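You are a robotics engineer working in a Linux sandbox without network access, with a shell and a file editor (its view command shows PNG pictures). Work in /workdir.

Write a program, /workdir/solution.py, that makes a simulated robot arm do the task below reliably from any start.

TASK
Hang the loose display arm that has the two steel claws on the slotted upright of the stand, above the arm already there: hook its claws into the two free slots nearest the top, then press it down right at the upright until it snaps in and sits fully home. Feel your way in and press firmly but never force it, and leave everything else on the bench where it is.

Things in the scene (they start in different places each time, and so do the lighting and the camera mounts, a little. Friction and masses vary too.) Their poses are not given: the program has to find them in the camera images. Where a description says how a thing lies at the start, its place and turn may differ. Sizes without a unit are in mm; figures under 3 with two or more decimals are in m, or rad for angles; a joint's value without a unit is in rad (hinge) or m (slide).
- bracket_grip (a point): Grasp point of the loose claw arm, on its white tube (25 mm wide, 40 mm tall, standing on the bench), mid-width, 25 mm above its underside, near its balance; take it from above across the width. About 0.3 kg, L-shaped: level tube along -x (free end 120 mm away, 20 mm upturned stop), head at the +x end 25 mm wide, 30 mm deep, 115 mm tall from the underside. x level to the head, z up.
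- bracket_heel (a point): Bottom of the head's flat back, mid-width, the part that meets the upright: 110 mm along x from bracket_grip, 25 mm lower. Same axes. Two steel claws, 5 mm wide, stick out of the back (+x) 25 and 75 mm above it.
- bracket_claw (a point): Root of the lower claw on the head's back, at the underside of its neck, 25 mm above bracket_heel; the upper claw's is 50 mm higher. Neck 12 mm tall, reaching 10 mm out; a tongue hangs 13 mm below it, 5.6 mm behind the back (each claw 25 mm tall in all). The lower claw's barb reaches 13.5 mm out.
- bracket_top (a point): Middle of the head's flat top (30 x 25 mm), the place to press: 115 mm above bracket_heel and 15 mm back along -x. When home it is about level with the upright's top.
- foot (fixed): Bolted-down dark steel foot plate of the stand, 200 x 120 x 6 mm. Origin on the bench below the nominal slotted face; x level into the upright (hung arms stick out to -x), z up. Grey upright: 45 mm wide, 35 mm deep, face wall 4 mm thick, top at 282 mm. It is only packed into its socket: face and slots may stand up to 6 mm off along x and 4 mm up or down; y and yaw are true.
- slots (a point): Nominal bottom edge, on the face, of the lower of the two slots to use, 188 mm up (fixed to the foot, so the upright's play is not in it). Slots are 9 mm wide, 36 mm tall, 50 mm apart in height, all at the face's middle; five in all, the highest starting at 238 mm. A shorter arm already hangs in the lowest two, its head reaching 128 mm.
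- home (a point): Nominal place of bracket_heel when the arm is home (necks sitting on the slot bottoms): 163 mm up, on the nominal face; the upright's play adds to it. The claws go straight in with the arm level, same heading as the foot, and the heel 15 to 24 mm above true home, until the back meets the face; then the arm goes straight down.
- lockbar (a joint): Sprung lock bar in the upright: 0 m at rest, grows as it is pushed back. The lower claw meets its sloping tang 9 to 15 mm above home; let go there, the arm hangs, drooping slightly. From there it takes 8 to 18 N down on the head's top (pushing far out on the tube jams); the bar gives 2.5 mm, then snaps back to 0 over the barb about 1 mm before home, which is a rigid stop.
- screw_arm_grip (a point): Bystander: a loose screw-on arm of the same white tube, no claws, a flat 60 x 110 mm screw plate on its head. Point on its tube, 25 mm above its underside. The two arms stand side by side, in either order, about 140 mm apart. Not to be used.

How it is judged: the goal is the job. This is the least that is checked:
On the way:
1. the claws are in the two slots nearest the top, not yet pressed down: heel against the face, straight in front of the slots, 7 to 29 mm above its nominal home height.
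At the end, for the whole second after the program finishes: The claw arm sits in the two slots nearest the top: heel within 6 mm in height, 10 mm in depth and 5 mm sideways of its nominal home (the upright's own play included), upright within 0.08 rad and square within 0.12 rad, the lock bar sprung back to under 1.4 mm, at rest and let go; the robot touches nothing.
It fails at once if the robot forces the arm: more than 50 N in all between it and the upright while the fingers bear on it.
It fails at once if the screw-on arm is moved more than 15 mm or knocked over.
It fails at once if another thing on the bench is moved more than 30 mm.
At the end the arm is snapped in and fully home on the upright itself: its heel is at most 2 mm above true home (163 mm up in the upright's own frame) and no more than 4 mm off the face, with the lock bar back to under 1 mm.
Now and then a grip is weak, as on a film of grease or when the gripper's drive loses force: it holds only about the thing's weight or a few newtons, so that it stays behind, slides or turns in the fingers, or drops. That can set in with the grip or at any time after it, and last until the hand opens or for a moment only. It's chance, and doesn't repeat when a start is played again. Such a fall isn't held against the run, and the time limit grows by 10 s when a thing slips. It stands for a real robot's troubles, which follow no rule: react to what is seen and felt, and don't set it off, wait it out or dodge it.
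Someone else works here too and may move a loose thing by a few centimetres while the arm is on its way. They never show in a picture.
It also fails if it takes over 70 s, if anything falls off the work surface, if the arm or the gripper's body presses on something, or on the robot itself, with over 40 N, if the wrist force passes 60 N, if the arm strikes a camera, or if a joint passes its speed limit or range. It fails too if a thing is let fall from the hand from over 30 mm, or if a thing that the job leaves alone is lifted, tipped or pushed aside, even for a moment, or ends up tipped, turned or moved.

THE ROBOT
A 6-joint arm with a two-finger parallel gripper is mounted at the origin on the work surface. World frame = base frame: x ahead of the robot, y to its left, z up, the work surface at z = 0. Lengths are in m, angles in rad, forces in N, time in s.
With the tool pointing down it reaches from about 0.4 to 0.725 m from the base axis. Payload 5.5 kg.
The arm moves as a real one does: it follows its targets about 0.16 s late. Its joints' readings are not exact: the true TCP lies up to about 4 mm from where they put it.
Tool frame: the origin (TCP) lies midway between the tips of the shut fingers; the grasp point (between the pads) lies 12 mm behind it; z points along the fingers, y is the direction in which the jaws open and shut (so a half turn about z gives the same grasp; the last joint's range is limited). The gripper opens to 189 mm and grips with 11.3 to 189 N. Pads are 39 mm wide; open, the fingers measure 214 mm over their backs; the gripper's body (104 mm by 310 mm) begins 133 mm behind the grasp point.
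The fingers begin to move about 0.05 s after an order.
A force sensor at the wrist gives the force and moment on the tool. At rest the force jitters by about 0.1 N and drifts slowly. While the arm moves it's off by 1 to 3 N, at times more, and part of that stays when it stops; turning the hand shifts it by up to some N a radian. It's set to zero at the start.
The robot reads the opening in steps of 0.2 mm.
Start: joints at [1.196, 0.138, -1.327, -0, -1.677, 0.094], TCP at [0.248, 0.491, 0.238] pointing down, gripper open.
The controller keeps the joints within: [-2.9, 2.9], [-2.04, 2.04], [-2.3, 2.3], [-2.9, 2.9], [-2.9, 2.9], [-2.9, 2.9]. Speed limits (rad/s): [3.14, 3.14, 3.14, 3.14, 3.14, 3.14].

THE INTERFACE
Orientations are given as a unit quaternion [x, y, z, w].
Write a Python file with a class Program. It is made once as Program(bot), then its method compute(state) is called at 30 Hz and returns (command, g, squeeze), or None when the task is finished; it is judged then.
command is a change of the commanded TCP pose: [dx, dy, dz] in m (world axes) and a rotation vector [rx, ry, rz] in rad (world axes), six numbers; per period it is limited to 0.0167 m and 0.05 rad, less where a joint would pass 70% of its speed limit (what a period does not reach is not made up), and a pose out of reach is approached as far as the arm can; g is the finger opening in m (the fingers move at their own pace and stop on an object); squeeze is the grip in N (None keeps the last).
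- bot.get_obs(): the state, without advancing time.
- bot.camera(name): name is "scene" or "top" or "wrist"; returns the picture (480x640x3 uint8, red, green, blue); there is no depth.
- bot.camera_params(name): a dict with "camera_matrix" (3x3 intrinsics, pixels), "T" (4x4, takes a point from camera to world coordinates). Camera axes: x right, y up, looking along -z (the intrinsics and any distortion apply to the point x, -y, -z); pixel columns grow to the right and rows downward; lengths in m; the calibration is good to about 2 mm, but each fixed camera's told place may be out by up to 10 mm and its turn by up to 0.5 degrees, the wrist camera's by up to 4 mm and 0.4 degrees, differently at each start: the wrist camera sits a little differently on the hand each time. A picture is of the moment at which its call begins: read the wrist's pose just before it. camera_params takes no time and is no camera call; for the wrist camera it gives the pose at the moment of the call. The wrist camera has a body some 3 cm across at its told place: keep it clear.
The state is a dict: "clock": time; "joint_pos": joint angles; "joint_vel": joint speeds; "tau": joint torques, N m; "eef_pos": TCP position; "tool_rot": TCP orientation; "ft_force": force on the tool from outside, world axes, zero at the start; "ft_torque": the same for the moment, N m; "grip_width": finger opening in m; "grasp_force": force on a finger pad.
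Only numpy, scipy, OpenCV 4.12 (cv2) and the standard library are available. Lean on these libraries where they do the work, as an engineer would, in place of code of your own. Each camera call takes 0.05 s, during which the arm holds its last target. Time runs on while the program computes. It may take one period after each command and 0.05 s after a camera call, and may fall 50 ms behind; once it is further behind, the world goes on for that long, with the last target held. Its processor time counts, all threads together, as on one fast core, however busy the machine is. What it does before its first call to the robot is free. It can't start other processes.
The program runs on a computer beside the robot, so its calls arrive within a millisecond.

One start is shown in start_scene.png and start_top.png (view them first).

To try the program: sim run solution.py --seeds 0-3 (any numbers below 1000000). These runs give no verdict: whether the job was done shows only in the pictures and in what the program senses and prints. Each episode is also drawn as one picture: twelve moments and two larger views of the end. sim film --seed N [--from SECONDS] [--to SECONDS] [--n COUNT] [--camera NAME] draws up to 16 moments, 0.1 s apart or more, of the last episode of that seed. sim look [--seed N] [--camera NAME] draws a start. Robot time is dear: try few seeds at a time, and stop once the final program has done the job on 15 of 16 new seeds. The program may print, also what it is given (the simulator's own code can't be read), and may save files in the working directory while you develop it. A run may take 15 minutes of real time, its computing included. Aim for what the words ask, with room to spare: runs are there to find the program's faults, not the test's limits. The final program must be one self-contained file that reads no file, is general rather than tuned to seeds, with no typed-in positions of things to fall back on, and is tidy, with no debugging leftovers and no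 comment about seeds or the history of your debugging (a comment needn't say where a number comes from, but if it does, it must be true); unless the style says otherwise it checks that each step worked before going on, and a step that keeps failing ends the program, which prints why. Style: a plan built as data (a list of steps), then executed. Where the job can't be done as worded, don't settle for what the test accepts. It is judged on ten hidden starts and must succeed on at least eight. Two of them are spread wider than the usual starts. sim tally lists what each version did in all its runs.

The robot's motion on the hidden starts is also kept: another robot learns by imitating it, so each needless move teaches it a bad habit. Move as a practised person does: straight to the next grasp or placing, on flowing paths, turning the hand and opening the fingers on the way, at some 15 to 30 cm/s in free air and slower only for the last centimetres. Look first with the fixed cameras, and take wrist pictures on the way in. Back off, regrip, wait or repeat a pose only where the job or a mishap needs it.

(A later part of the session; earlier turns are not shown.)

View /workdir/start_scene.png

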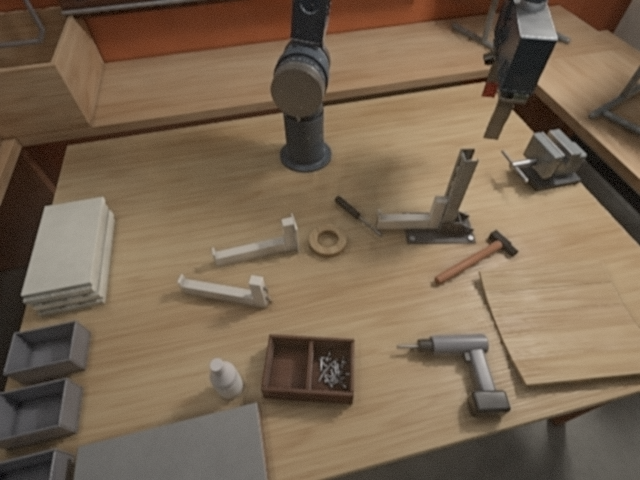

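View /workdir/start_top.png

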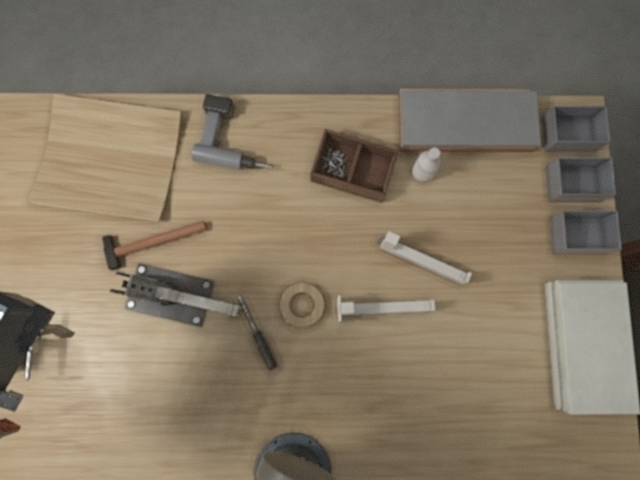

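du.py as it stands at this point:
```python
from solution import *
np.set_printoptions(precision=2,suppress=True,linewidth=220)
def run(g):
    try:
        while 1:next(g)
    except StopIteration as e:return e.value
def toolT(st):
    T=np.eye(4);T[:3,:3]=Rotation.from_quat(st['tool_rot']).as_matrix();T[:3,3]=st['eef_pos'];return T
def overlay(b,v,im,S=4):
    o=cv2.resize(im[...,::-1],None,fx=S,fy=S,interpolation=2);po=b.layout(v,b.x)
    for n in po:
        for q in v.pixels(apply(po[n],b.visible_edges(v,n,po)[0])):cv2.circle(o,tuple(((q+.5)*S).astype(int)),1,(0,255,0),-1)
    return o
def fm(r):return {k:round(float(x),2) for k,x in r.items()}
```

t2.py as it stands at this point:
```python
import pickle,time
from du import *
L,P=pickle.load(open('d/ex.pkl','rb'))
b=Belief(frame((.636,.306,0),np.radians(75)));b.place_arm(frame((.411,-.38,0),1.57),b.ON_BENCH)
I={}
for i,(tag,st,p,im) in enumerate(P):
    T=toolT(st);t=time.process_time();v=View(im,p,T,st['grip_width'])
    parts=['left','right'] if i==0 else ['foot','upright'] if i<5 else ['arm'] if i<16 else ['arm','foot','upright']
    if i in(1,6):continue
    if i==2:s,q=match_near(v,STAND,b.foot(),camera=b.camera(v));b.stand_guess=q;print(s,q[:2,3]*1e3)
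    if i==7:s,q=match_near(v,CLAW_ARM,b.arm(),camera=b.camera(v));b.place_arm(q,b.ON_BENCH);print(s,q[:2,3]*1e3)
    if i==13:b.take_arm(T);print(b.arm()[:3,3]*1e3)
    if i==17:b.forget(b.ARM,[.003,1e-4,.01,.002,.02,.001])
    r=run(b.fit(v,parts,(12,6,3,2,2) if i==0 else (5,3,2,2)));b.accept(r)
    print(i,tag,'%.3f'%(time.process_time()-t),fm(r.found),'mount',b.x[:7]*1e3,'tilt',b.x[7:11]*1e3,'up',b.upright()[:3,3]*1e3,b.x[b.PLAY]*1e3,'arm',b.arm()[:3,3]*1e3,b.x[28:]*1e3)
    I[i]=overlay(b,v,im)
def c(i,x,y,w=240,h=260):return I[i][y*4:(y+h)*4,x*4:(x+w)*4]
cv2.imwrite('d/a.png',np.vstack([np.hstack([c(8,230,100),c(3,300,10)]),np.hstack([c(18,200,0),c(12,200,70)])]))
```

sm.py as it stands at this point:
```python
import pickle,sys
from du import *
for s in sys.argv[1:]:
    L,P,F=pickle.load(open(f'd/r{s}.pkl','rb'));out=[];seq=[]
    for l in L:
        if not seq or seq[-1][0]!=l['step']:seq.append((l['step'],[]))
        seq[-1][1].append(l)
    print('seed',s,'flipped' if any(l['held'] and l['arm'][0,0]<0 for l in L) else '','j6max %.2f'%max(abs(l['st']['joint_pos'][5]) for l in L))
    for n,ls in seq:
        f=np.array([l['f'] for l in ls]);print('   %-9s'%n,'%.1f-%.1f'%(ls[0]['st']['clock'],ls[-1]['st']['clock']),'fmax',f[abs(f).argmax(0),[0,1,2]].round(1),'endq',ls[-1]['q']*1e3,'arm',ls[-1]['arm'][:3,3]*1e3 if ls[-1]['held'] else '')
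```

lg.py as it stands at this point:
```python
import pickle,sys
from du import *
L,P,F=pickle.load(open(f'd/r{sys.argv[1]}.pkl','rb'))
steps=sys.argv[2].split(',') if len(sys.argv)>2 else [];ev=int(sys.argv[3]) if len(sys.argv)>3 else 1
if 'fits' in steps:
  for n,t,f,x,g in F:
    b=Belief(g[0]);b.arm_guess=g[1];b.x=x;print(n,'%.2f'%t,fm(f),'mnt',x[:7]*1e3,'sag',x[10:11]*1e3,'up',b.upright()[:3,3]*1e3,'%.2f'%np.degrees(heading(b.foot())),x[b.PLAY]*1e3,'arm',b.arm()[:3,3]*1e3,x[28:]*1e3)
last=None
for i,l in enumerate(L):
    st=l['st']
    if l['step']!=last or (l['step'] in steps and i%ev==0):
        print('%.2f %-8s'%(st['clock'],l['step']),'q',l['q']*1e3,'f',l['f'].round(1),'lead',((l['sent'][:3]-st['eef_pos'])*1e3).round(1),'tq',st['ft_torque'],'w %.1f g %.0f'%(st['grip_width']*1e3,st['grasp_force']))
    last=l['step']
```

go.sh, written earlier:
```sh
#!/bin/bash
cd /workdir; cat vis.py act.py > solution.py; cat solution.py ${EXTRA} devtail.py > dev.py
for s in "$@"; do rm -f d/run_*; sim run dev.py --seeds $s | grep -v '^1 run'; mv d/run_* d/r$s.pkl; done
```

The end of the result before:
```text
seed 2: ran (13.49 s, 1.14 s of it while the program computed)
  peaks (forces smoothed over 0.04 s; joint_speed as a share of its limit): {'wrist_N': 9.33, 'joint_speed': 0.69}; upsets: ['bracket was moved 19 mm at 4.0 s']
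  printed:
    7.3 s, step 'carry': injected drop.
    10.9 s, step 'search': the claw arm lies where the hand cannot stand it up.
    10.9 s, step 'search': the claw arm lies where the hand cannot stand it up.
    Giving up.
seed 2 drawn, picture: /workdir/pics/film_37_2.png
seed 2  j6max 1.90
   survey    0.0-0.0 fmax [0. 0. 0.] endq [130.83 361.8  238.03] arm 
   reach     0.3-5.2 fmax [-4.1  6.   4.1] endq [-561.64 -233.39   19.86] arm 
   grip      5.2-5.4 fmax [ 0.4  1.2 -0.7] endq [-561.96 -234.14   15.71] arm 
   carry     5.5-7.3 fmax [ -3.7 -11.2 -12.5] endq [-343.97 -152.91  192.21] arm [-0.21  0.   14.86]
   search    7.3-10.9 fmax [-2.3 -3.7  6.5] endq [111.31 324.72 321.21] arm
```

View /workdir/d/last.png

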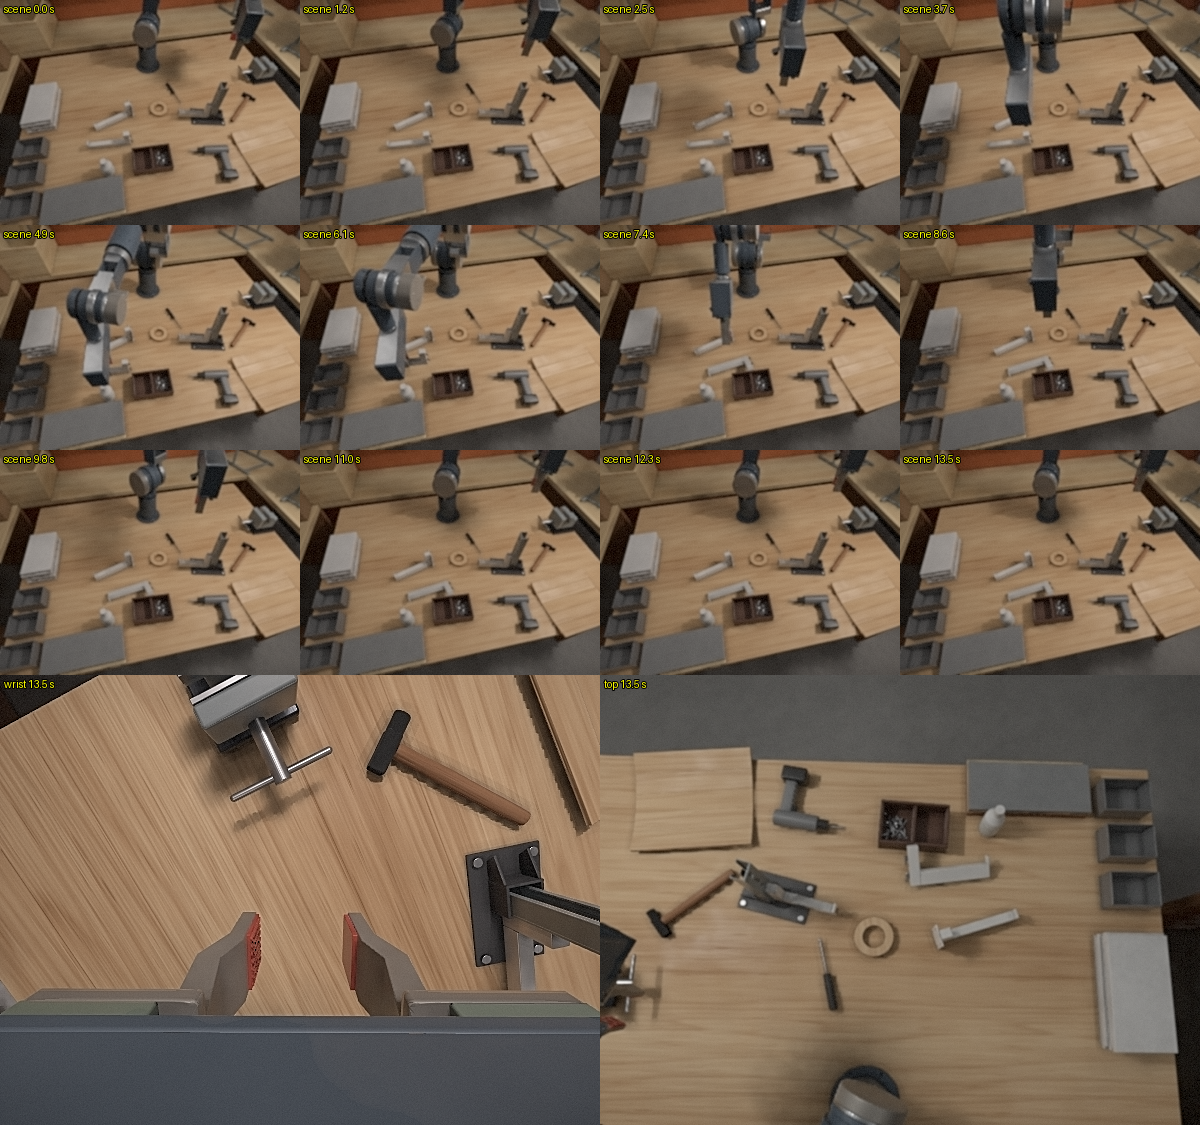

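```bash
cd /workdir && cat > t2.py <<'E'
import pickle,time
from du import *
L,P,F=pickle.load(open(f'd/r2.pkl','rb'))
tops=[p for p in P if p[0]=='top'];sc=[p for p in P if p[0]=='scene']
views=[View(tops[1][3],tops[1][2]),View(sc[1][3],sc[1][2])]
v0=[View(tops[0][3],tops[0][2]),View(sc[0][3],sc[0][2])]
s,stand=find_stand(v0);(s,arm),(_,screw)=find_arms(v0,stand)
s,arm=find_fallen_arm(views,stand,screw);print(s,arm)
j=Job.__new__(Job);j.belief=Belief(stand);cl=Clutter(views[0],stand,arm)
for side in (1,2):
  for pos in ((.5,-.1),(.6,-.15),(.55,.0)):
    o=[]
    for yaw in (0.6,1.0,1.4,1.8,2.2):
        a=frame((*pos,0),yaw)@RESTS[side];j.belief.leave_arm(a);t=time.process_time()
        why=[(cl.clear(apply(a@head_grasp(a,tl,h),BODY)),joint_angles(a@head_grasp(a,tl,h)) is not None,joint_angles(nudge(.165*UP)@a@head_grasp(a,tl,h)) is not None) for tl in(.6,.4,.2) for h in(0,1)]
        try:j.plan_righting(cl);r='ok %.2f %.2f %.1f'%(*j.spot[:2,3],heading(j.spot))
        except Failed:r='NO '+' '.join(''.join(str(int(b)) for b in w) for w in why)
        o.append(r+' %.1fs'%(time.process_time()-t))
    print(side,pos,o)
E
python3 t2.py
```

```text
1.4949927926063538 [[-0.11 -0.    0.99  0.61]
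 [ 0.99 -0.    0.11 -0.22]
 [ 0.    1.    0.    0.01]
 [ 0.    0.    0.    1.  ]]
1 (0.5, -0.1) ['ok 0.35 -0.30 2.0 1.5s', 'ok 0.35 -0.36 2.0 0.4s', 'ok 0.35 -0.36 2.0 0.2s', 'ok 0.35 -0.36 2.0 0.3s', 'ok 0.35 -0.36 2.0 0.2s']
1 (0.6, -0.15) ['NO 000 000 000 000 110 110 0.5s', 'NO 000 000 000 000 100 100 0.6s', 'NO 100 100 100 100 100 110 1.5s', 'ok 0.38 -0.39 2.0 0.8s', 'ok 0.38 -0.39 2.0 1.1s']
1 (0.55, 0.0) ['ok 0.35 -0.30 2.0 0.5s', 'ok 0.35 -0.30 2.0 0.2s', 'ok 0.35 -0.36 2.0 0.3s', 'NO 000 000 000 010 000 011 0.2s', 'NO 000 000 000 010 000 011 0.2s']
2 (0.5, -0.1) ['ok 0.53 -0.23 -1.3 0.2s', 'ok 0.53 -0.23 -1.3 0.2s', 'NO 100 100 100 100 100 101 1.4s', 'NO 100 100 100 100 100 101 0.7s', 'NO 100 100 101 101 101 101 0.8s']
2 (0.6, -0.15) ['ok 0.53 -0.23 -1.3 0.2s', 'ok 0.53 -0.23 -1.3 0.2s', 'ok 0.53 -0.23 -1.3 0.2s', 'ok 0.53 -0.23 -1.3 0.7s', 'ok 0.53 -0.23 -1.3 0.4s']
2 (0.55, 0.0) ['NO 011 011 011 011 011 011 0.1s', 'NO 001 001 011 011 011 011 0.1s', 'ok 0.53 -0.23 -1.3 0.2s', 'NO 100 100 100 100 100 101 0.7s', 'NO 100 100 001 001 101 101 0.6s']
```

```bash
cd /workdir && cat > x_tip.py <<'E'

_carry=Job.carry
def carry(self):
    if getattr(self,'did',0):
        return (yield from _carry(self))
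    self.did=1;hand=self.hand
    up=shifted(hand.target,.045*UP);mid=up+np.r_[OFF,0,0,0];mid[5]+=ROLL
    yield from hand.travel(lambda:[(up,.01),(mid,.002)])
    yield from hand.wait(lambda:False,.3)
    hand.opening=.06
    yield from hand.wait(lambda:False,.3)
    yield from hand.travel(lambda:[(shifted(mid,.12*UP),.01)])
    self.belief.held=False
    raise Lost("injected drop")
PLAN=[s._replace(action=carry) if s.name=="carry" else s for s in PLAN]
E
(cat x_tip.py; echo "OFF,ROLL=(.0,.03,.03),-.75")>x.py; EXTRA=x.py ./go.sh 2; python3 sm.py 2; cp pics/$(ls -t pics | head -1) d/last.png
```

View /workdir/d/last.png

```text
seed 2: stopped at 37.44 s: the force at the wrist passed 60 N (37.44 s, 0.4 s of it while the program computed)
  peaks (forces smoothed over 0.04 s; joint_speed as a share of its limit): {'wrist_N': 61.4, 'joint_speed': 0.7}; upsets: ['bracket was moved 19 mm at 4.0 s']
  printed:
    8.1 s, step 'carry': injected drop.
    25.9 s, step 'press': the arm is not on the upright.
seed 2 drawn, picture: /workdir/pics/film_38_2.png
seed 2  j6max 2.55
   survey    0.0-0.0 fmax [0. 0. 0.] endq [130.83 361.8  238.03] arm 
   reach     0.4-5.2 fmax [-3.9  5.   4.4] endq [-560.63 -233.81   19.22] arm 
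   grip      5.2-5.4 fmax [ 0.6 -1.6  1.4] endq [-561.01 -234.56   15.38] arm 
   carry     5.5-8.1 fmax [-3.1 -4.9 -9.8] endq [-423.1  -216.55  164.41] arm [-0.29  0.   14.72]
   search    8.1-12.1 fmax [-2.3 -8.2  4.2] endq [104.74 317.9  325.75] arm 
   reach     12.1-16.8 fmax [ 3.3 -3.4  4.1] endq [-533.64 -253.94   12.13] arm 
   grip      16.9-17.7 fmax [ 0.5  7.1 -0.5] endq [-533.45 -252.93    6.39] arm 
   carry     17.7-20.4 fmax [ 4.9 -4.3 10.8] endq [-88.04  -6.47 204.51] arm [1.12 0.03 5.27]
   insert    20.4-22.7 fmax [-3.3 -1.8  2.6] endq [ -1.12  -2.36 173.12] arm [1.15 0.01 5.09]
   lower     22.7-22.9 fmax [-0.7 -0.5  0.8] endq [ -0.97  -2.4  172.45] arm [1.15 0.01 5.09]
   let go    23.0-24.1 fmax [-2.   1.8 11.8] endq [-36.92  -0.42 288.23] arm 
   press     24.1-25.8 fmax [ 1.4 -1.   4.2] endq [-26.    -2.22 268.94] arm 
   search    25.9-27.7 fmax [-1.9 -3.   6.8] endq [121.68 305.9  323.36] arm 
   reach     27.7-33.5 fmax [-4.9 -2.8  6.7] endq [-566.    -61.87   10.73] arm 
   grip      33.6-34.4 fmax [-1.1  2.9 18.3] endq [-563.67  -61.47    6.5 ] arm 
   carry     34.4-36.9 fmax [ 6.5 -5.  32.9] endq [-89.1    1.64 199.58] arm [2.59 0.08 5.5 ]
   insert    36.9-37.4 fmax [-31.5   1.8  13.6] endq [-44.91  -4.63 186.5 ] arm [2.4  0.09 5.54]
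```

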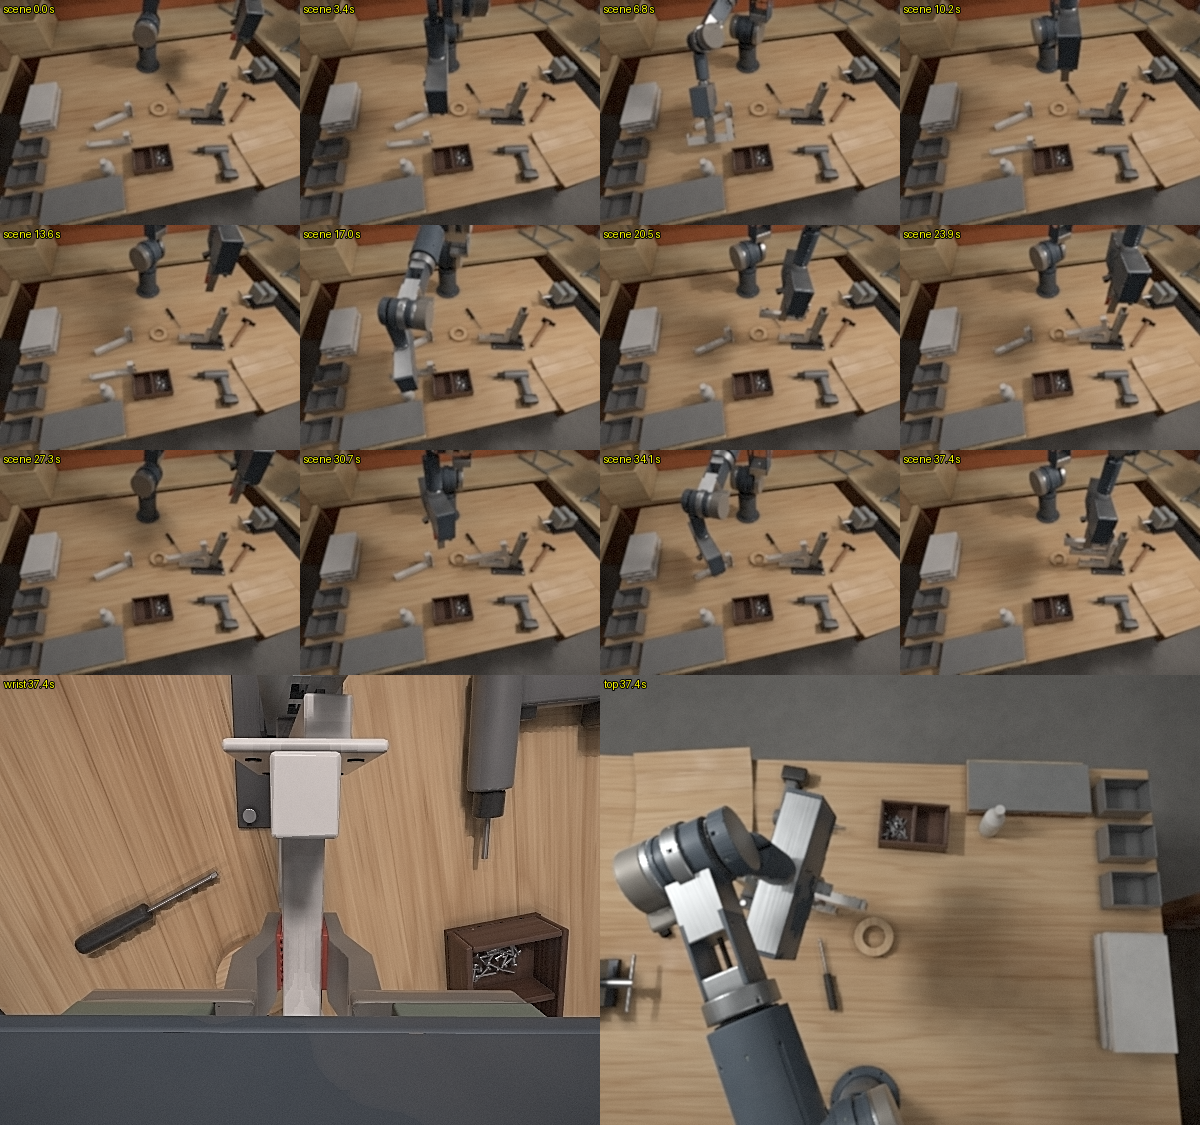

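```bash
cd /workdir && python3 lg.py 2 fits | sed 's/mnt.*sag/sag/' | cut -c1-170 | awk '$2>12 && $2<25 || $2<3' | grep "{" ; python3 lg.py 2 "insert,lower,let go" 3 | awk '$1>20 && $1<24.2' | cut -c1-150; python3 - <<'E'
import pickle
from du import *
from scipy.optimize import least_squares
L,P,F=pickle.load(open(f'd/r2.pkl','rb'))
J=np.array([l['st']['joint_pos'] for l in L[::5]]);T=np.array([toolT(l['st']) for l in L[::5]])
def res(p):
    a,b,h,s,l,e=p
    out=a*np.sin(J[:,1])+b*np.sin(J[:,1]-J[:,2])+e*np.cos(J[:,1]-J[:,2]);up=h+a*np.cos(J[:,1])+b*np.cos(J[:,1]-J[:,2])-e*np.sin(J[:,1]-J[:,2])
    w=np.c_[out*np.cos(J[:,0])+s*np.sin(J[:,0]),out*np.sin(J[:,0])-s*np.cos(J[:,0]),up]
    return (w+l*T[:,:3,2]-T[:,:3,3]).ravel()
r=least_squares(res,[.37,.5,.314,.0515,.49,0]);print((r.x*1e3),abs(r.fun).max()*1e3)
E
```

```text
2 0.36 {'left': 1.0, 'right': 1.0} sag [-0.] up [565. 272.   0.] 75.27 [0. 0.] arm [ 637. -326.    0.] [0. 0. 0.]
3 1.41 {'foot': 1.0, 'upright': 0.71} sag [1.02] up [553.5  261.63  -1.76] 75.36 [ 0.08 -1.76] arm [ 637. -326.    0.] [0. 0. 0.]
4 1.62 {'foot': 1.0, 'upright': 0.78} sag [0.94] up [553.5  262.35  -1.82] 75.36 [-0.2  -1.82] arm [ 637. -326.    0.] [0. 0. 0.]
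5 1.88 {'foot': 1.0, 'upright': 0.78} sag [0.82] up [553.14 263.19  -1.82] 75.42 [-0.13 -1.82] arm [ 637. -326.    0.] [0. 0. 0.]
6 2.12 {'foot': 1.0, 'upright': 0.74} sag [0.61] up [552.51 264.16  -1.32] 75.45 [ 0.06 -1.32] arm [ 637. -326.    0.] [0. 0. 0.]
7 2.38 {'foot': 0.95, 'upright': 0.62} sag [0.26] up [552.46 264.33  -1.59] 75.47 [ 0.1  -1.59] arm [ 637. -326.    0.] [0. 0. 0.]
17 13.03 {'foot': 1.0, 'upright': 0.75} sag [2.45] up [552.4  264.21  -0.77] 75.44 [ 0.17 -0.77] arm [ 678. -310.    0.] [0. 0. 0.]
19 15.60 {'arm': 0.91} sag [2.47] up [552.36 264.2   -0.8 ] 75.45 [ 0.18 -0.8 ] arm [ 660.95 -314.74   -0.  ] [ -0.    -0.   -95.51]
20 15.82 {'arm': 0.9} sag [2.51] up [552.31 264.24  -0.78] 75.45 [ 0.18 -0.78] arm [ 660.65 -314.64   -0.  ] [ -0.    -0.   -97.65]
21 16.07 {'arm': 0.79} sag [2.51] up [552.18 264.34  -0.74] 75.43 [ 0.14 -0.74] arm [ 660.58 -314.48   -0.  ] [ -0.    -0.   -97.29]
22 16.32 {'arm': 0.87} sag [2.51] up [552.06 264.42  -0.67] 75.41 [ 0.09 -0.67] arm [ 660.4  -314.44    0.  ] [ -0.     0.   -98.68]
23 16.57 {'arm': 0.76} sag [2.57] up [552.05 264.51  -0.62] 75.40 [ 0.02 -0.62] arm [ 660.34 -314.39   -0.  ] [ -0.     0.   -99.22]
24 16.82 {'arm': 0.85} sag [2.7] up [552.03 264.57  -0.56] 75.40 [-0.03 -0.56] arm [ 660.27 -314.38   -0.  ] [  0.     0.   -99.82]
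25 17.83 {'arm': 0.96} sag [2.72] up [551.81 264.58  -0.69] 75.44 [ 0.08 -0.69] arm [1.25 0.05 5.89] [ 1.9   0.9  -0.46]
26 18.15 {'arm': 0.96} sag [2.7] up [551.79 264.58  -0.71] 75.45 [ 0.09 -0.71] arm [1.3  0.05 5.86] [ 2.08  1.15 -0.52]
27 18.47 {'arm': 1.0} sag [2.68] up [551.79 264.57  -0.71] 75.45 [ 0.09 -0.71] arm [1.25 0.04 5.77] [ 2.16  1.56 -0.53]
28 18.78 {'arm': 1.0} sag [2.65] up [551.79 264.57  -0.7 ] 75.45 [ 0.09 -0.7 ] arm [1.21 0.04 5.68] [ 2.23  1.93 -0.54]
29 19.10 {'arm': 1.0} sag [2.63] up [551.79 264.56  -0.68] 75.45 [ 0.09 -0.68] arm [1.15 0.04 5.56] [ 2.21  2.22 -0.54]
30 19.42 {'arm': 1.0} sag [2.62] up [551.79 264.56  -0.66] 75.45 [ 0.09 -0.66] arm [1.13 0.04 5.49] [ 2.3   2.28 -0.52]
31 19.73 {'arm': 0.92} sag [2.63] up [551.79 264.55  -0.62] 75.45 [ 0.09 -0.62] arm [1.11 0.03 5.44] [ 2.41  2.25 -0.49]
32 20.05 {'arm': 0.96, 'foot': 0.81} sag [2.58] up [551.6  264.12  -0.57] 75.39 [ 0.13 -0.57] arm [1.07 0.03 5.38] [ 2.45  2.13 -0.44]
33 20.37 {'arm': 0.83, 'foot': 0.84} sag [2.33] up [551.52 263.76  -0.79] 75.39 [ 0.29 -0.79] arm [1.12 0.03 5.27] [ 2.45  2.38 -0.42]
34 20.52 {'arm': 0.79, 'foot': 0.9} sag [2.13] up [551.51 263.62  -0.99] 75.39 [ 0.4  -0.99] arm [1.12 0.02 5.19] [ 2.49  2.32 -0.39]
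35 20.83 {'arm': 0.79, 'foot': 0.67, 'upright': 0.51} sag [1.98] up [551.52 263.56  -1.14] 75.39 [ 0.5  -1.14] arm [1.16 0.01 5.13] [ 2.55  2.07 -0.35]
36 21.15 {'arm': 0.92, 'foot': 0.18, 'upright': 0.5} sag [1.99] up [551.52 263.55  -1.1 ] 75.39 [ 0.51 -1.1 ] arm [1.15 0.01 5.09] [ 2.62  1.55 -0.32]
37 22.97 {'arm': 0.94, 'foot': 0.57, 'upright': 0.7} sag [1.84] up [551.1  263.94  -0.77] 75.49 [ 0.49 -0.77] arm [1.03 0.01 5.15] [ 2.78  2.   -0.25]
20.40 insert   q [-84.53  -4.88 202.82] f [-0.6  0.3 -2.1] lead [ 1.8 28.   2.5] tq [ 0.67  0.29 -0.01] w 24.7 g 99
20.52 insert   q [-70.9   -1.73 198.68] f [ 0.7  1.  -0.2] lead [ 3.9 21.6 -1.3] tq [ 0.85  0.24 -0.01] w 24.7 g 99
20.62 insert   q [-60.86  -3.23 196.25] f [-0.9 -1.   0.7] lead [ 1.9 19.  -4.8] tq [ 0.34  0.22 -0.01] w 24.7 g 99
20.72 insert   q [-49.    -6.28 194.95] f [ 0.9 -1.4  1.3] lead [-2.3 14.5 -7. ] tq [ 0.58 -0.01  0.02] w 24.7 g 99
20.87 insert   q [-38.23  -4.62 187.19] f [-1.4  0.5 -1. ] lead [-1.6 10.8 -2.8] tq [0.41 0.23 0.01] w 24.7 g 99
20.97 insert   q [-33.12  -3.75 182.74] f [-0.3 -0.6 -0.3] lead [-1.  10.1  0.4] tq [ 0.31  0.22 -0.  ] w 24.7 g 99
21.07 insert   q [-27.79  -3.14 179.52] f [ 0.6  0.2 -0.2] lead [-0.8  8.6  2.7] tq [0.28 0.23 0.  ] w 24.7 g 99
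21.22 insert   q [-22.11  -2.69 177.13] f [-0.3  0.3  0.5] lead [-0.8  6.7  4.5] tq [ 0.14  0.25 -0.01] w 24.7 g 99
21.32 insert   q [-18.71  -2.58 175.84] f [ 0.3 -0.2  0.1] lead [-1.1  5.2  5.7] tq [0.21 0.24 0.01] w 24.7 g 99
21.42 insert   q [-16.12  -2.45 174.9 ] f [ 0.2 -0.6 -0.2] lead [-1.3  4.   6.8] tq [0.17 0.25 0.  ] w 24.7 g 99
21.52 insert   q [-14.29  -2.41 174.51] f [-0.3 -0.4  0. ] lead [-1.4  3.4  7.2] tq [0.14 0.24 0.  ] w 24.7 g 99
21.62 insert   q [-12.87  -2.39 174.32] f [-0.1 -0.2  0.1] lead [-1.5  3.2  7.3] tq [0.12 0.25 0.  ] w 24.7 g 99
21.72 insert   q [-11.61  -2.39 174.19] f [-0.6 -0.3  0.7] lead [-1.5  3.1  7.4] tq [0.1  0.25 0.  ] w 24.7 g 99
21.82 insert   q [-10.38  -2.39 174.06] f [-0.2 -0.7  0.1] lead [-1.5  3.1  7.4] tq [0.09 0.26 0.  ] w 24.7 g 99
21.92 insert   q [ -9.18  -2.38 173.94] f [-0.5 -0.8  0.3] lead [-1.5  3.1  7.4] tq [ 0.09  0.26 -0.  ] w 24.7 g 99
22.02 insert   q [ -7.97  -2.38 173.82] f [-0.8 -0.7  0.1] lead [-1.5  3.1  7.4] tq [0.07 0.27 0.  ] w 24.7 g 99
22.12 insert   q [ -6.77  -2.38 173.69] f [-0.4 -0.6  0.2] lead [-1.5  3.1  7.4] tq [ 0.06  0.27 -0.  ] w 24.7 g 99
22.22 insert   q [ -5.57  -2.37 173.57] f [-0.  -0.7  0.2] lead [-1.5  3.1  7.4] tq [0.05 0.27 0.  ] w 24.7 g 99
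22.32 insert   q [ -4.37  -2.38 173.45] f [-0.2 -0.4  0.2] lead [-1.5  3.1  7.4] tq [ 0.04  0.28 -0.  ] w 24.7 g 99
22.42 insert   q [ -3.17  -2.37 173.33] f [-0.3 -0.6  0.2] lead [-1.5  3.1  7.4] tq [ 0.03  0.27 -0.  ] w 24.7 g 99
22.52 insert   q [ -1.98  -2.37 173.21] f [-0.3 -0.6 -0. ] lead [-1.8  2.   7.8] tq [ 0.04  0.27 -0.01] w 24.7 g 99
22.62 insert   q [ -1.29  -2.37 173.14] f [-0.5 -0.5  0.1] lead [-1.9  1.3  8. ] tq [ 0.03  0.27 -0.  ] w 24.7 g 99
22.72 lower    q [ -1.07  -2.37 173.12] f [-0.2 -0.5 -0.2] lead [-2.   1.1  7.5] tq [0.02 0.28 0.  ] w 24.7 g 99
22.82 lower    q [ -1.    -2.38 172.97] f [-0.5 -0.5  0.8] lead [-2.   1.   6.1] tq [ 0.01  0.28 -0.  ] w 24.7 g 99
22.97 let go   q [ -1.54  -2.85 171.11] f [-1.   0.7  6.9] lead [-0.2 -0.1  0.7] tq [0.64 0.27 0.1 ] w 24.7 g 99
23.07 let go   q [-112.01   -3.34  173.02] f [ 0.4 -0.   2.5] lead [-1.  -0.2  5. ] tq [0.11 0.25 0.02] w 31.1 g 0
23.17 let go   q [-111.9    -3.5   170.22] f [ 0.2 -1.6  3.7] lead [-0.4  3.  17.7] tq [0.09 0.05 0.  ] w 43.2 g 0
23.27 let go   q [-112.24   -2.99  170.18] f [-2.  -1.2 -1.6] lead [ 1.7  9.7 37.7] tq [-0.18  0.22 -0.01] w 44.7 g 0
23.37 let go   q [-109.39   -2.74  181.94] f [-0.8 -0.4  1.5] lead [ 3.1 15.1 51.6] tq [-0.07  0.25 -0.01] w 45.1 g 0
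23.47 let go   q [-102.39   -3.14  202.44] f [-0.6 -0.5  2.4] lead [ 2.9 16.7 56.7] tq [ 0.01  0.2  -0.01] w 45.1 g 0
23.57 let go   q [-94.    -3.22 226.53] f [-0.5 -1.1  3.4] lead [ 2.5 16.3 56.4] tq [0.04 0.19 0.01] w 45.1 g 0
23.67 let go   q [-85.41  -3.1  251.03] f [-0.3 -0.6  4.3] lead [ 2.9 18.6 48.4] tq [0.03 0.19 0.  ] w 45.1 g 0
23.77 let go   q [-75.95  -2.8  272.26] f [-0.6 -0.7  6.2] lead [ 3.9 22.9 33.6] tq [-0.05  0.19 -0.01] w 45.1 g 0
23.87 let go   q [-64.02  -2.32 286.04] f [-0.7 -0.9  6.3] lead [ 4.2 23.4 16.4] tq [-0.    0.19 -0.01] w 45.1 g 0
23.97 let go   q [-51.02  -1.71 290.45] f [-0.6  0.2  4.5] lead [ 3.4 19.   7.2] tq [ 0.09  0.14 -0.  ] w 43.9 g 0
24.07 let go   q [-39.8   -0.88 289.05] f [ 0.7 -0.5  3.1] lead [ 2.5 12.7  5.9] tq [ 0.18  0.11 -0.  ] w 21.9 g 0
24.13 press    q [-34.54  -0.02 287.44] f [ 1.4 -0.4  3.4] lead [2.3 8.8 6.3] tq [0.25 0.18 0.01] w 6.1 g 0
[369.16 501.38 268.96  50.61 453.66  -4.13] 27.889724578530465
```

```bash
cd /workdir && python3 - <<'E'
import pickle
from du import *
from scipy.optimize import least_squares
L,P,F=pickle.load(open(f'd/r2.pkl','rb'))
last=0
for l in L:
    t=l['st']['clock']
    if t-last>.33 and t<23:
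        last=t;p=pose_vector(toolT(l['st']),l['sent'][3]);print('%.2f'%t,l['step'],(l['sent']-p)*1e3,np.array(l['st']['joint_vel']),np.array(l['st']['joint_pos']))
J=np.array([l['st']['joint_pos'] for l in L[::8]]);T=np.array([toolT(l['st']) for l in L[::8]])
R=Rotation.from_rotvec
ax=[(0,0,1),(0,1,0),(0,-1,0),(0,0,1),(0,-1,0),(0,0,1)]
Rs=[Rotation.identity(len(J))]
for i in range(6):Rs.append(Rs[-1]*R(J[:,i:i+1]*np.array(ax[i])))
print((Rs[-1].inv()*Rotation.from_matrix(T[:,:3,:3])).as_rotvec()[::15])
A=np.concatenate([r.as_matrix() for r in Rs],2).reshape(-1,21)
x=np.linalg.lstsq(A,T[:,:3,3].ravel(),rcond=1e-6)[0];print(x.reshape(7,3)*1e3,abs(A@x-T[:,:3,3].ravel()).max()*1e3)
E
```

```text
0.36 reach [ 2.5  -3.23  2.26  1.4  -0.    0.  ] [ 0. -0.  0.  0.  0. -0.] [ 1.2   0.14 -1.33  0.   -1.68  0.09]
0.69 reach [ 25.17 -31.5   23.25  12.13  -1.62  -0.02] [-0.33 -0.16  0.03  0.   -0.21 -0.4 ] [ 1.15  0.11 -1.33  0.   -1.71  0.04]
1.02 reach [ 28.93 -37.09  12.55  15.59  -1.27  -0.32] [-0.45 -0.12  0.08  0.   -0.19 -0.54] [ 1.02  0.06 -1.3   0.   -1.78 -0.12]
1.38 reach [ 24.14 -32.13   4.33  13.7    0.76   0.1 ] [-0.41 -0.03  0.    0.   -0.05 -0.46] [ 0.84  0.03 -1.29  0.   -1.82 -0.33]
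1.73 reach [ 22.96 -45.95  -7.1   20.13   3.48   1.78] [-0.5 -0.  -0.   0.   0.  -0.6] [ 0.68  0.03 -1.27  0.   -1.83 -0.52]
2.12 reach [ 12.65 -38.81 -13.59  16.89   2.88   2.46] [-0.44 -0.05 -0.16  0.    0.1  -0.51] [ 0.47  0.01 -1.33  0.   -1.8  -0.77]
2.48 reach [ 16.28 -49.21 -18.53  21.51   5.15   6.4 ] [-0.49  0.05 -0.05 -0.    0.11 -0.61] [ 0.31  0.   -1.37  0.   -1.76 -0.97]
2.81 reach [ 17.89 -45.93 -14.26  20.05   1.2    0.36] [-0.5   0.2   0.03  0.    0.11 -0.61] [ 0.13  0.05 -1.37  0.   -1.72 -1.19]
3.14 reach [ 18.85 -46.43 -13.16  19.92   0.98  -2.28] [-0.45  0.31  0.22 -0.    0.09 -0.56] [-0.03  0.13 -1.32  0.   -1.69 -1.38]
3.48 reach [ 18.66 -47.07 -13.44  19.89   1.77  -2.34] [-0.39  0.41  0.36  0.    0.04 -0.5 ] [-0.17  0.25 -1.23  0.   -1.66 -1.56]
3.84 reach [ 15.14 -40.14 -11.82  16.81   2.28  -0.86] [-0.28  0.42  0.42  0.   -0.   -0.35] [-0.29  0.41 -1.07  0.   -1.66 -1.71]
4.19 reach [  1.55 -18.55 -46.77  17.37   2.71  -0.95] [-0.15  0.23 -0.01  0.    0.3  -0.26] [-0.38  0.55 -0.94  0.   -1.65 -1.83]
4.59 reach [  0.34  -4.16 -37.28   2.05  -0.42   8.64] [-0.03  0.07 -0.19  0.    0.25 -0.06] [-0.41  0.58 -1.06  0.   -1.49 -1.89]
4.94 reach [  2.71  -2.68 -19.57  -1.05   1.15   1.3 ] [-0.01  0.15 -0.04 -0.02  0.2  -0.  ] [-0.41  0.64 -1.1  -0.   -1.41 -1.9 ]
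5.29 grip [-0.01 -0.35 -2.17 -0.34  0.82  0.3 ] [-0.    0.02 -0.01 -0.    0.03 -0.  ] [-0.41  0.66 -1.1  -0.   -1.37 -1.9 ]
5.62 carry [ 0.   -0.23 23.63 -0.24  0.89 -0.11] [-0.    0.   -0.   -0.   -0.04  0.  ] [-0.41  0.67 -1.1  -0.   -1.37 -1.9 ]
5.96 carry [   1.36    9.13   17.93   -1.02   -5.52 -151.78] [-0.09 -0.77 -0.69  0.17  0.46 -0.13] [-0.42  0.59 -1.1   0.   -1.42 -1.91]
6.29 carry [  -2.37    9.5    -2.95   -8.9    -2.16 -182.98] [-0.29 -1.05 -1.5   0.76  1.35 -0.75] [-0.49  0.21 -1.59  0.17 -1.01 -2.05]
6.62 carry [ -1.06   3.19  -1.76 -10.36  -1.82 -81.35] [-0.25 -0.35 -0.6   0.91  0.53 -0.96] [-0.59 -0.02 -1.93  0.47 -0.7  -2.36]
6.96 carry [-0.19  1.12 -1.24 -4.76 -3.16 -6.97] [-0.03 -0.03 -0.06  0.13  0.05 -0.12] [-0.63 -0.06 -2.02  0.63 -0.62 -2.54]
7.29 carry [-0.29  0.17 -0.82 -1.33 -0.41 -0.21] [-0.   -0.   -0.    0.01  0.01 -0.  ] [-0.63 -0.07 -2.03  0.65 -0.62 -2.55]
7.62 carry [ 0.79 -0.57 34.32  3.96  4.69 -1.52] [-0.   -0.16  0.   -0.21 -0.21  0.26] [-0.63 -0.08 -2.03  0.64 -0.62 -2.53]
7.96 carry [ 2.67  0.23 33.45  4.65  5.92 -4.11] [ 0.01 -0.18  0.2  -0.21 -0.3   0.3 ] [-0.63 -0.15 -1.98  0.55 -0.73 -2.41]
8.29 search [ -2.01   0.69  27.98   0.32   2.68 124.4 ] [ 0.2   0.13  0.58 -0.63 -0.58  0.71] [-0.61 -0.18 -1.9   0.47 -0.83 -2.31]
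8.62 search [ -6.88  -0.15  34.68  -9.62   6.11 227.53] [ 0.39  1.23  2.06 -0.7  -1.81  0.7 ] [-0.49  0.07 -1.41  0.17 -1.28 -2.  ]
8.96 search [-17.25  28.28  20.47 -15.43   2.77 147.19] [ 0.26  1.04  1.7  -0.24 -1.35  0.28] [-0.39  0.5  -0.71  0.03 -1.84 -1.86]
9.29 search [-23.94  45.37   3.99 -21.57   2.07  55.68] [ 0.32 -0.7  -0.93 -0.    0.24  0.43] [-0.29  0.46 -0.73  0.   -1.95 -1.74]
9.62 search [-24.27  45.38   2.84 -21.94   2.29  54.2 ] [ 0.39 -0.56 -0.68 -0.    0.14  0.51] [-0.18  0.25 -1.    0.   -1.88 -1.59]
9.96 search [-24.2   45.14   3.02 -21.9    3.    53.85] [ 0.48 -0.43 -0.47 -0.01  0.05  0.59] [-0.03  0.08 -1.19  0.   -1.85 -1.4 ]
10.29 search [-24.14  44.99   3.16 -21.88   3.74  53.35] [ 0.57 -0.31 -0.31 -0.02  0.02  0.68] [ 0.14 -0.04 -1.32 -0.   -1.84 -1.19]
10.62 search [-24.07  44.92   3.3  -21.86   4.44  52.6 ] [ 0.64 -0.17 -0.17 -0.03 -0.    0.74] [ 0.34 -0.12 -1.4  -0.01 -1.84 -0.95]
10.96 search [-23.91  45.02   3.4  -21.85   4.74  51.46] [ 0.65 -0.02 -0.02 -0.03 -0.    0.76] [ 0.56 -0.15 -1.43 -0.02 -1.84 -0.7 ]
11.29 search [-21.43  47.5    6.16 -21.86   0.51  48.3 ] [ 0.61  0.14  0.1  -0.03  0.01  0.72] [ 0.77 -0.14 -1.43 -0.03 -1.84 -0.45]
11.62 search [-21.83  48.17   6.14 -21.82  -0.22  48.45] [ 0.53  0.29  0.26 -0.03  0.    0.64] [ 0.96 -0.07 -1.37 -0.04 -1.83 -0.22]
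11.96 search [-18.52  36.99   6.08 -17.57   3.76  49.47] [ 0.38  0.35  0.35 -0.02 -0.    0.48] [ 1.12  0.05 -1.26 -0.05 -1.83 -0.03]
12.35 reach [ 2.01 -3.3   7.14  1.72  3.02 52.5 ] [ 0.04  0.06  0.06 -0.01 -0.01  0.05] [ 1.21  0.14 -1.16 -0.05 -1.84  0.08]
12.68 reach [ 26.77 -38.51   5.84  18.35   1.13  52.43] [-0.41 -0.27 -0.29  0.    0.05 -0.51] [ 1.15  0.1  -1.2  -0.05 -1.84  0.  ]
13.03 reach [ 21.83 -32.83   5.44  16.82   1.37  53.49] [-0.4  -0.15 -0.15  0.    0.02 -0.48] [ 0.98  0.01 -1.29 -0.05 -1.83 -0.2 ]
13.37 reach [ 26.13 -39.71   5.24  21.79   0.02  56.52] [-0.58 -0.06 -0.06  0.    0.03 -0.7 ] [ 0.81 -0.02 -1.33 -0.05 -1.82 -0.42]
13.70 reach [ 16.04 -40.8   -6.72  26.06  -2.93  59.9 ] [-0.56 -0.08 -0.2   0.03  0.14 -0.69] [ 0.62 -0.04 -1.37 -0.05 -1.79 -0.65]
14.03 reach [ 16.01 -40.7   -8.08  25.76  -3.24  60.04] [-0.56  0.   -0.1   0.03  0.16 -0.7 ] [ 0.43 -0.05 -1.42 -0.04 -1.74 -0.88]
14.37 reach [ 16.98 -40.41  -8.79  25.37  -4.17  60.09] [-0.54  0.17  0.    0.03  0.14 -0.67] [ 0.25 -0.02 -1.43 -0.03 -1.69 -1.11]
14.70 reach [ 20.79 -40.21  -4.46  24.94  -7.62  50.36] [-0.48  0.29  0.18  0.03  0.12 -0.62] [ 0.08  0.06 -1.4  -0.02 -1.64 -1.32]
15.03 reach [ 21.19 -40.81  -4.58  24.64  -6.88  48.58] [-0.41  0.4   0.32  0.03  0.08 -0.55] [-0.07  0.17 -1.32 -0.01 -1.61 -1.52]
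15.38 reach [ 22.37 -42.62  -4.88  26.01  -5.91  46.88] [-0.27  0.38  0.38  0.03  0.   -0.39] [-0.2   0.32 -1.19 -0.   -1.59 -1.69]
15.73 reach [ 13.1  -34.81 -17.93  20.44  -6.39  52.01] [-0.3   0.57  0.58  0.02 -0.01 -0.43] [-0.3   0.49 -1.    0.01 -1.59 -1.84]
16.07 reach [ -6.39  -6.51 -36.75   4.56  -7.01  57.52] [-0.09  0.09 -0.29  0.01  0.36 -0.13] [-0.36  0.58 -0.98  0.01 -1.52 -1.93]
16.42 reach [ -5.53   2.14 -29.06  -2.04  -6.9   57.18] [-0.02  0.08 -0.26  0.    0.35 -0.03] [-0.38  0.61 -1.09  0.01 -1.38 -1.96]
16.82 reach [-2.88  1.47  2.36 -2.08 -0.65 54.06] [-0.01  0.02 -0.06  0.01  0.07 -0.01] [-0.38  0.63 -1.16  0.02 -1.3  -1.96]
17.15 grip [-2.15  1.22  7.61 -1.11  0.72 53.75] [-0.    0.   -0.01  0.    0.   -0.  ] [-0.39  0.64 -1.16  0.02 -1.29 -1.96]
17.48 grip [-2.03  1.07  8.01 -1.05  1.07 53.55] [-0. -0. -0.  0. -0. -0.] [-0.39  0.64 -1.16  0.02 -1.29 -1.96]
17.83 carry [-2.04  1.05 20.89 -1.1   1.12 53.6 ] [-0. -0. -0. -0.  0.  0.] [-0.39  0.64 -1.16  0.02 -1.29 -1.96]
18.18 carry [ 1.35 -0.54 60.03 -2.83  4.97 45.08] [-0.   -0.08  0.25 -0.   -0.31  0.  ] [-0.39  0.61 -1.11  0.02 -1.38 -1.96]
18.53 carry [ -7.47  17.59  51.72 -14.38  11.16  45.83] [ 0.01 -0.09  0.22 -0.   -0.33  0.08] [-0.39  0.59 -0.97  0.02 -1.54 -1.96]
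18.88 carry [-24.05  46.81  18.12 -32.04  23.49  52.98] [ 0.3  -0.54 -0.65 -0.1   0.08  0.46] [-0.32  0.46 -1.04  0.01 -1.58 -1.86]
19.23 carry [-24.58  47.33  16.98 -32.98  23.95  50.79] [ 0.44 -0.51 -0.55 -0.12  0.02  0.63] [-0.19  0.27 -1.26 -0.03 -1.55 -1.67]
19.58 carry [-26.67  46.46  16.75 -32.67  24.14  54.29] [ 0.56 -0.39 -0.35 -0.11 -0.1   0.73] [-0.03  0.13 -1.4  -0.07 -1.56 -1.46]
19.93 carry [-20.8   46.    12.28 -27.91  22.4   52.21] [ 0.62 -0.22 -0.16 -0.09 -0.18  0.78] [ 0.15  0.03 -1.49 -0.1  -1.6  -1.22]
20.28 carry [-2.13 30.83  1.51 -8.85 13.43 51.36] [ 0.4   0.13 -0.   -0.02  0.    0.45] [ 0.32  0.02 -1.5  -0.12 -1.63 -1.02]
20.62 insert [  1.9   19.03  -4.76  -0.82 -29.19  52.84] [0.08 0.03 0.   0.02 0.2  0.11] [ 0.4   0.05 -1.5  -0.12 -1.61 -0.92]
20.97 insert [ -0.97  10.11   0.38  -0.63 -17.53  55.93] [ 0.   -0.   -0.09  0.1   0.15  0.01] [ 0.41  0.06 -1.52 -0.09 -1.55 -0.91]
21.32 insert [-1.11  5.22  5.74 -1.06 -7.48 53.89] [ 0.    0.   -0.02  0.05  0.06  0.01] [ 0.41  0.06 -1.54 -0.06 -1.52 -0.91]
21.65 insert [-1.47  3.15  7.34 -1.05 -3.41 53.53] [ 0.    0.   -0.    0.02  0.02  0.  ] [ 0.41  0.06 -1.54 -0.05 -1.51 -0.91]
21.98 insert [-1.47  3.09  7.38 -1.05 -3.26 53.51] [ 0.   -0.   -0.    0.02  0.02  0.  ] [ 0.41  0.06 -1.54 -0.05 -1.5  -0.91]
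22.32 insert [-1.47  3.08  7.38 -1.05 -3.25 53.52] [-0.    0.   -0.    0.02  0.02  0.  ] [ 0.41  0.06 -1.54 -0.04 -1.5  -0.91]
22.65 insert [-1.95  1.21  8.02 -1.08  0.73 53.5 ] [-0.  0. -0.  0.  0. -0.] [ 0.41  0.06 -1.55 -0.04 -1.49 -0.91]
[[ 0.   -0.    3.14]
 [-0.    0.    3.14]
 [ 0.   -0.   -3.14]
 [ 0.    0.    3.14]
 [ 0.    0.    3.14]
 [-0.   -0.    3.14]
 [-0.    0.    3.14]
 [ 0.   -0.   -3.14]
 [-0.    0.   -3.14]]
[[  0.     0.   146.64]
 [  0.     4.14 146.65]
 [ -0.     4.14 372.49]
 [  0.     4.14 249.68]
 [ -0.   -31.9  249.68]
 [  0.   -31.9  238.27]
 [  0.     0.   238.27]] 1.8318679906315083e-12
```

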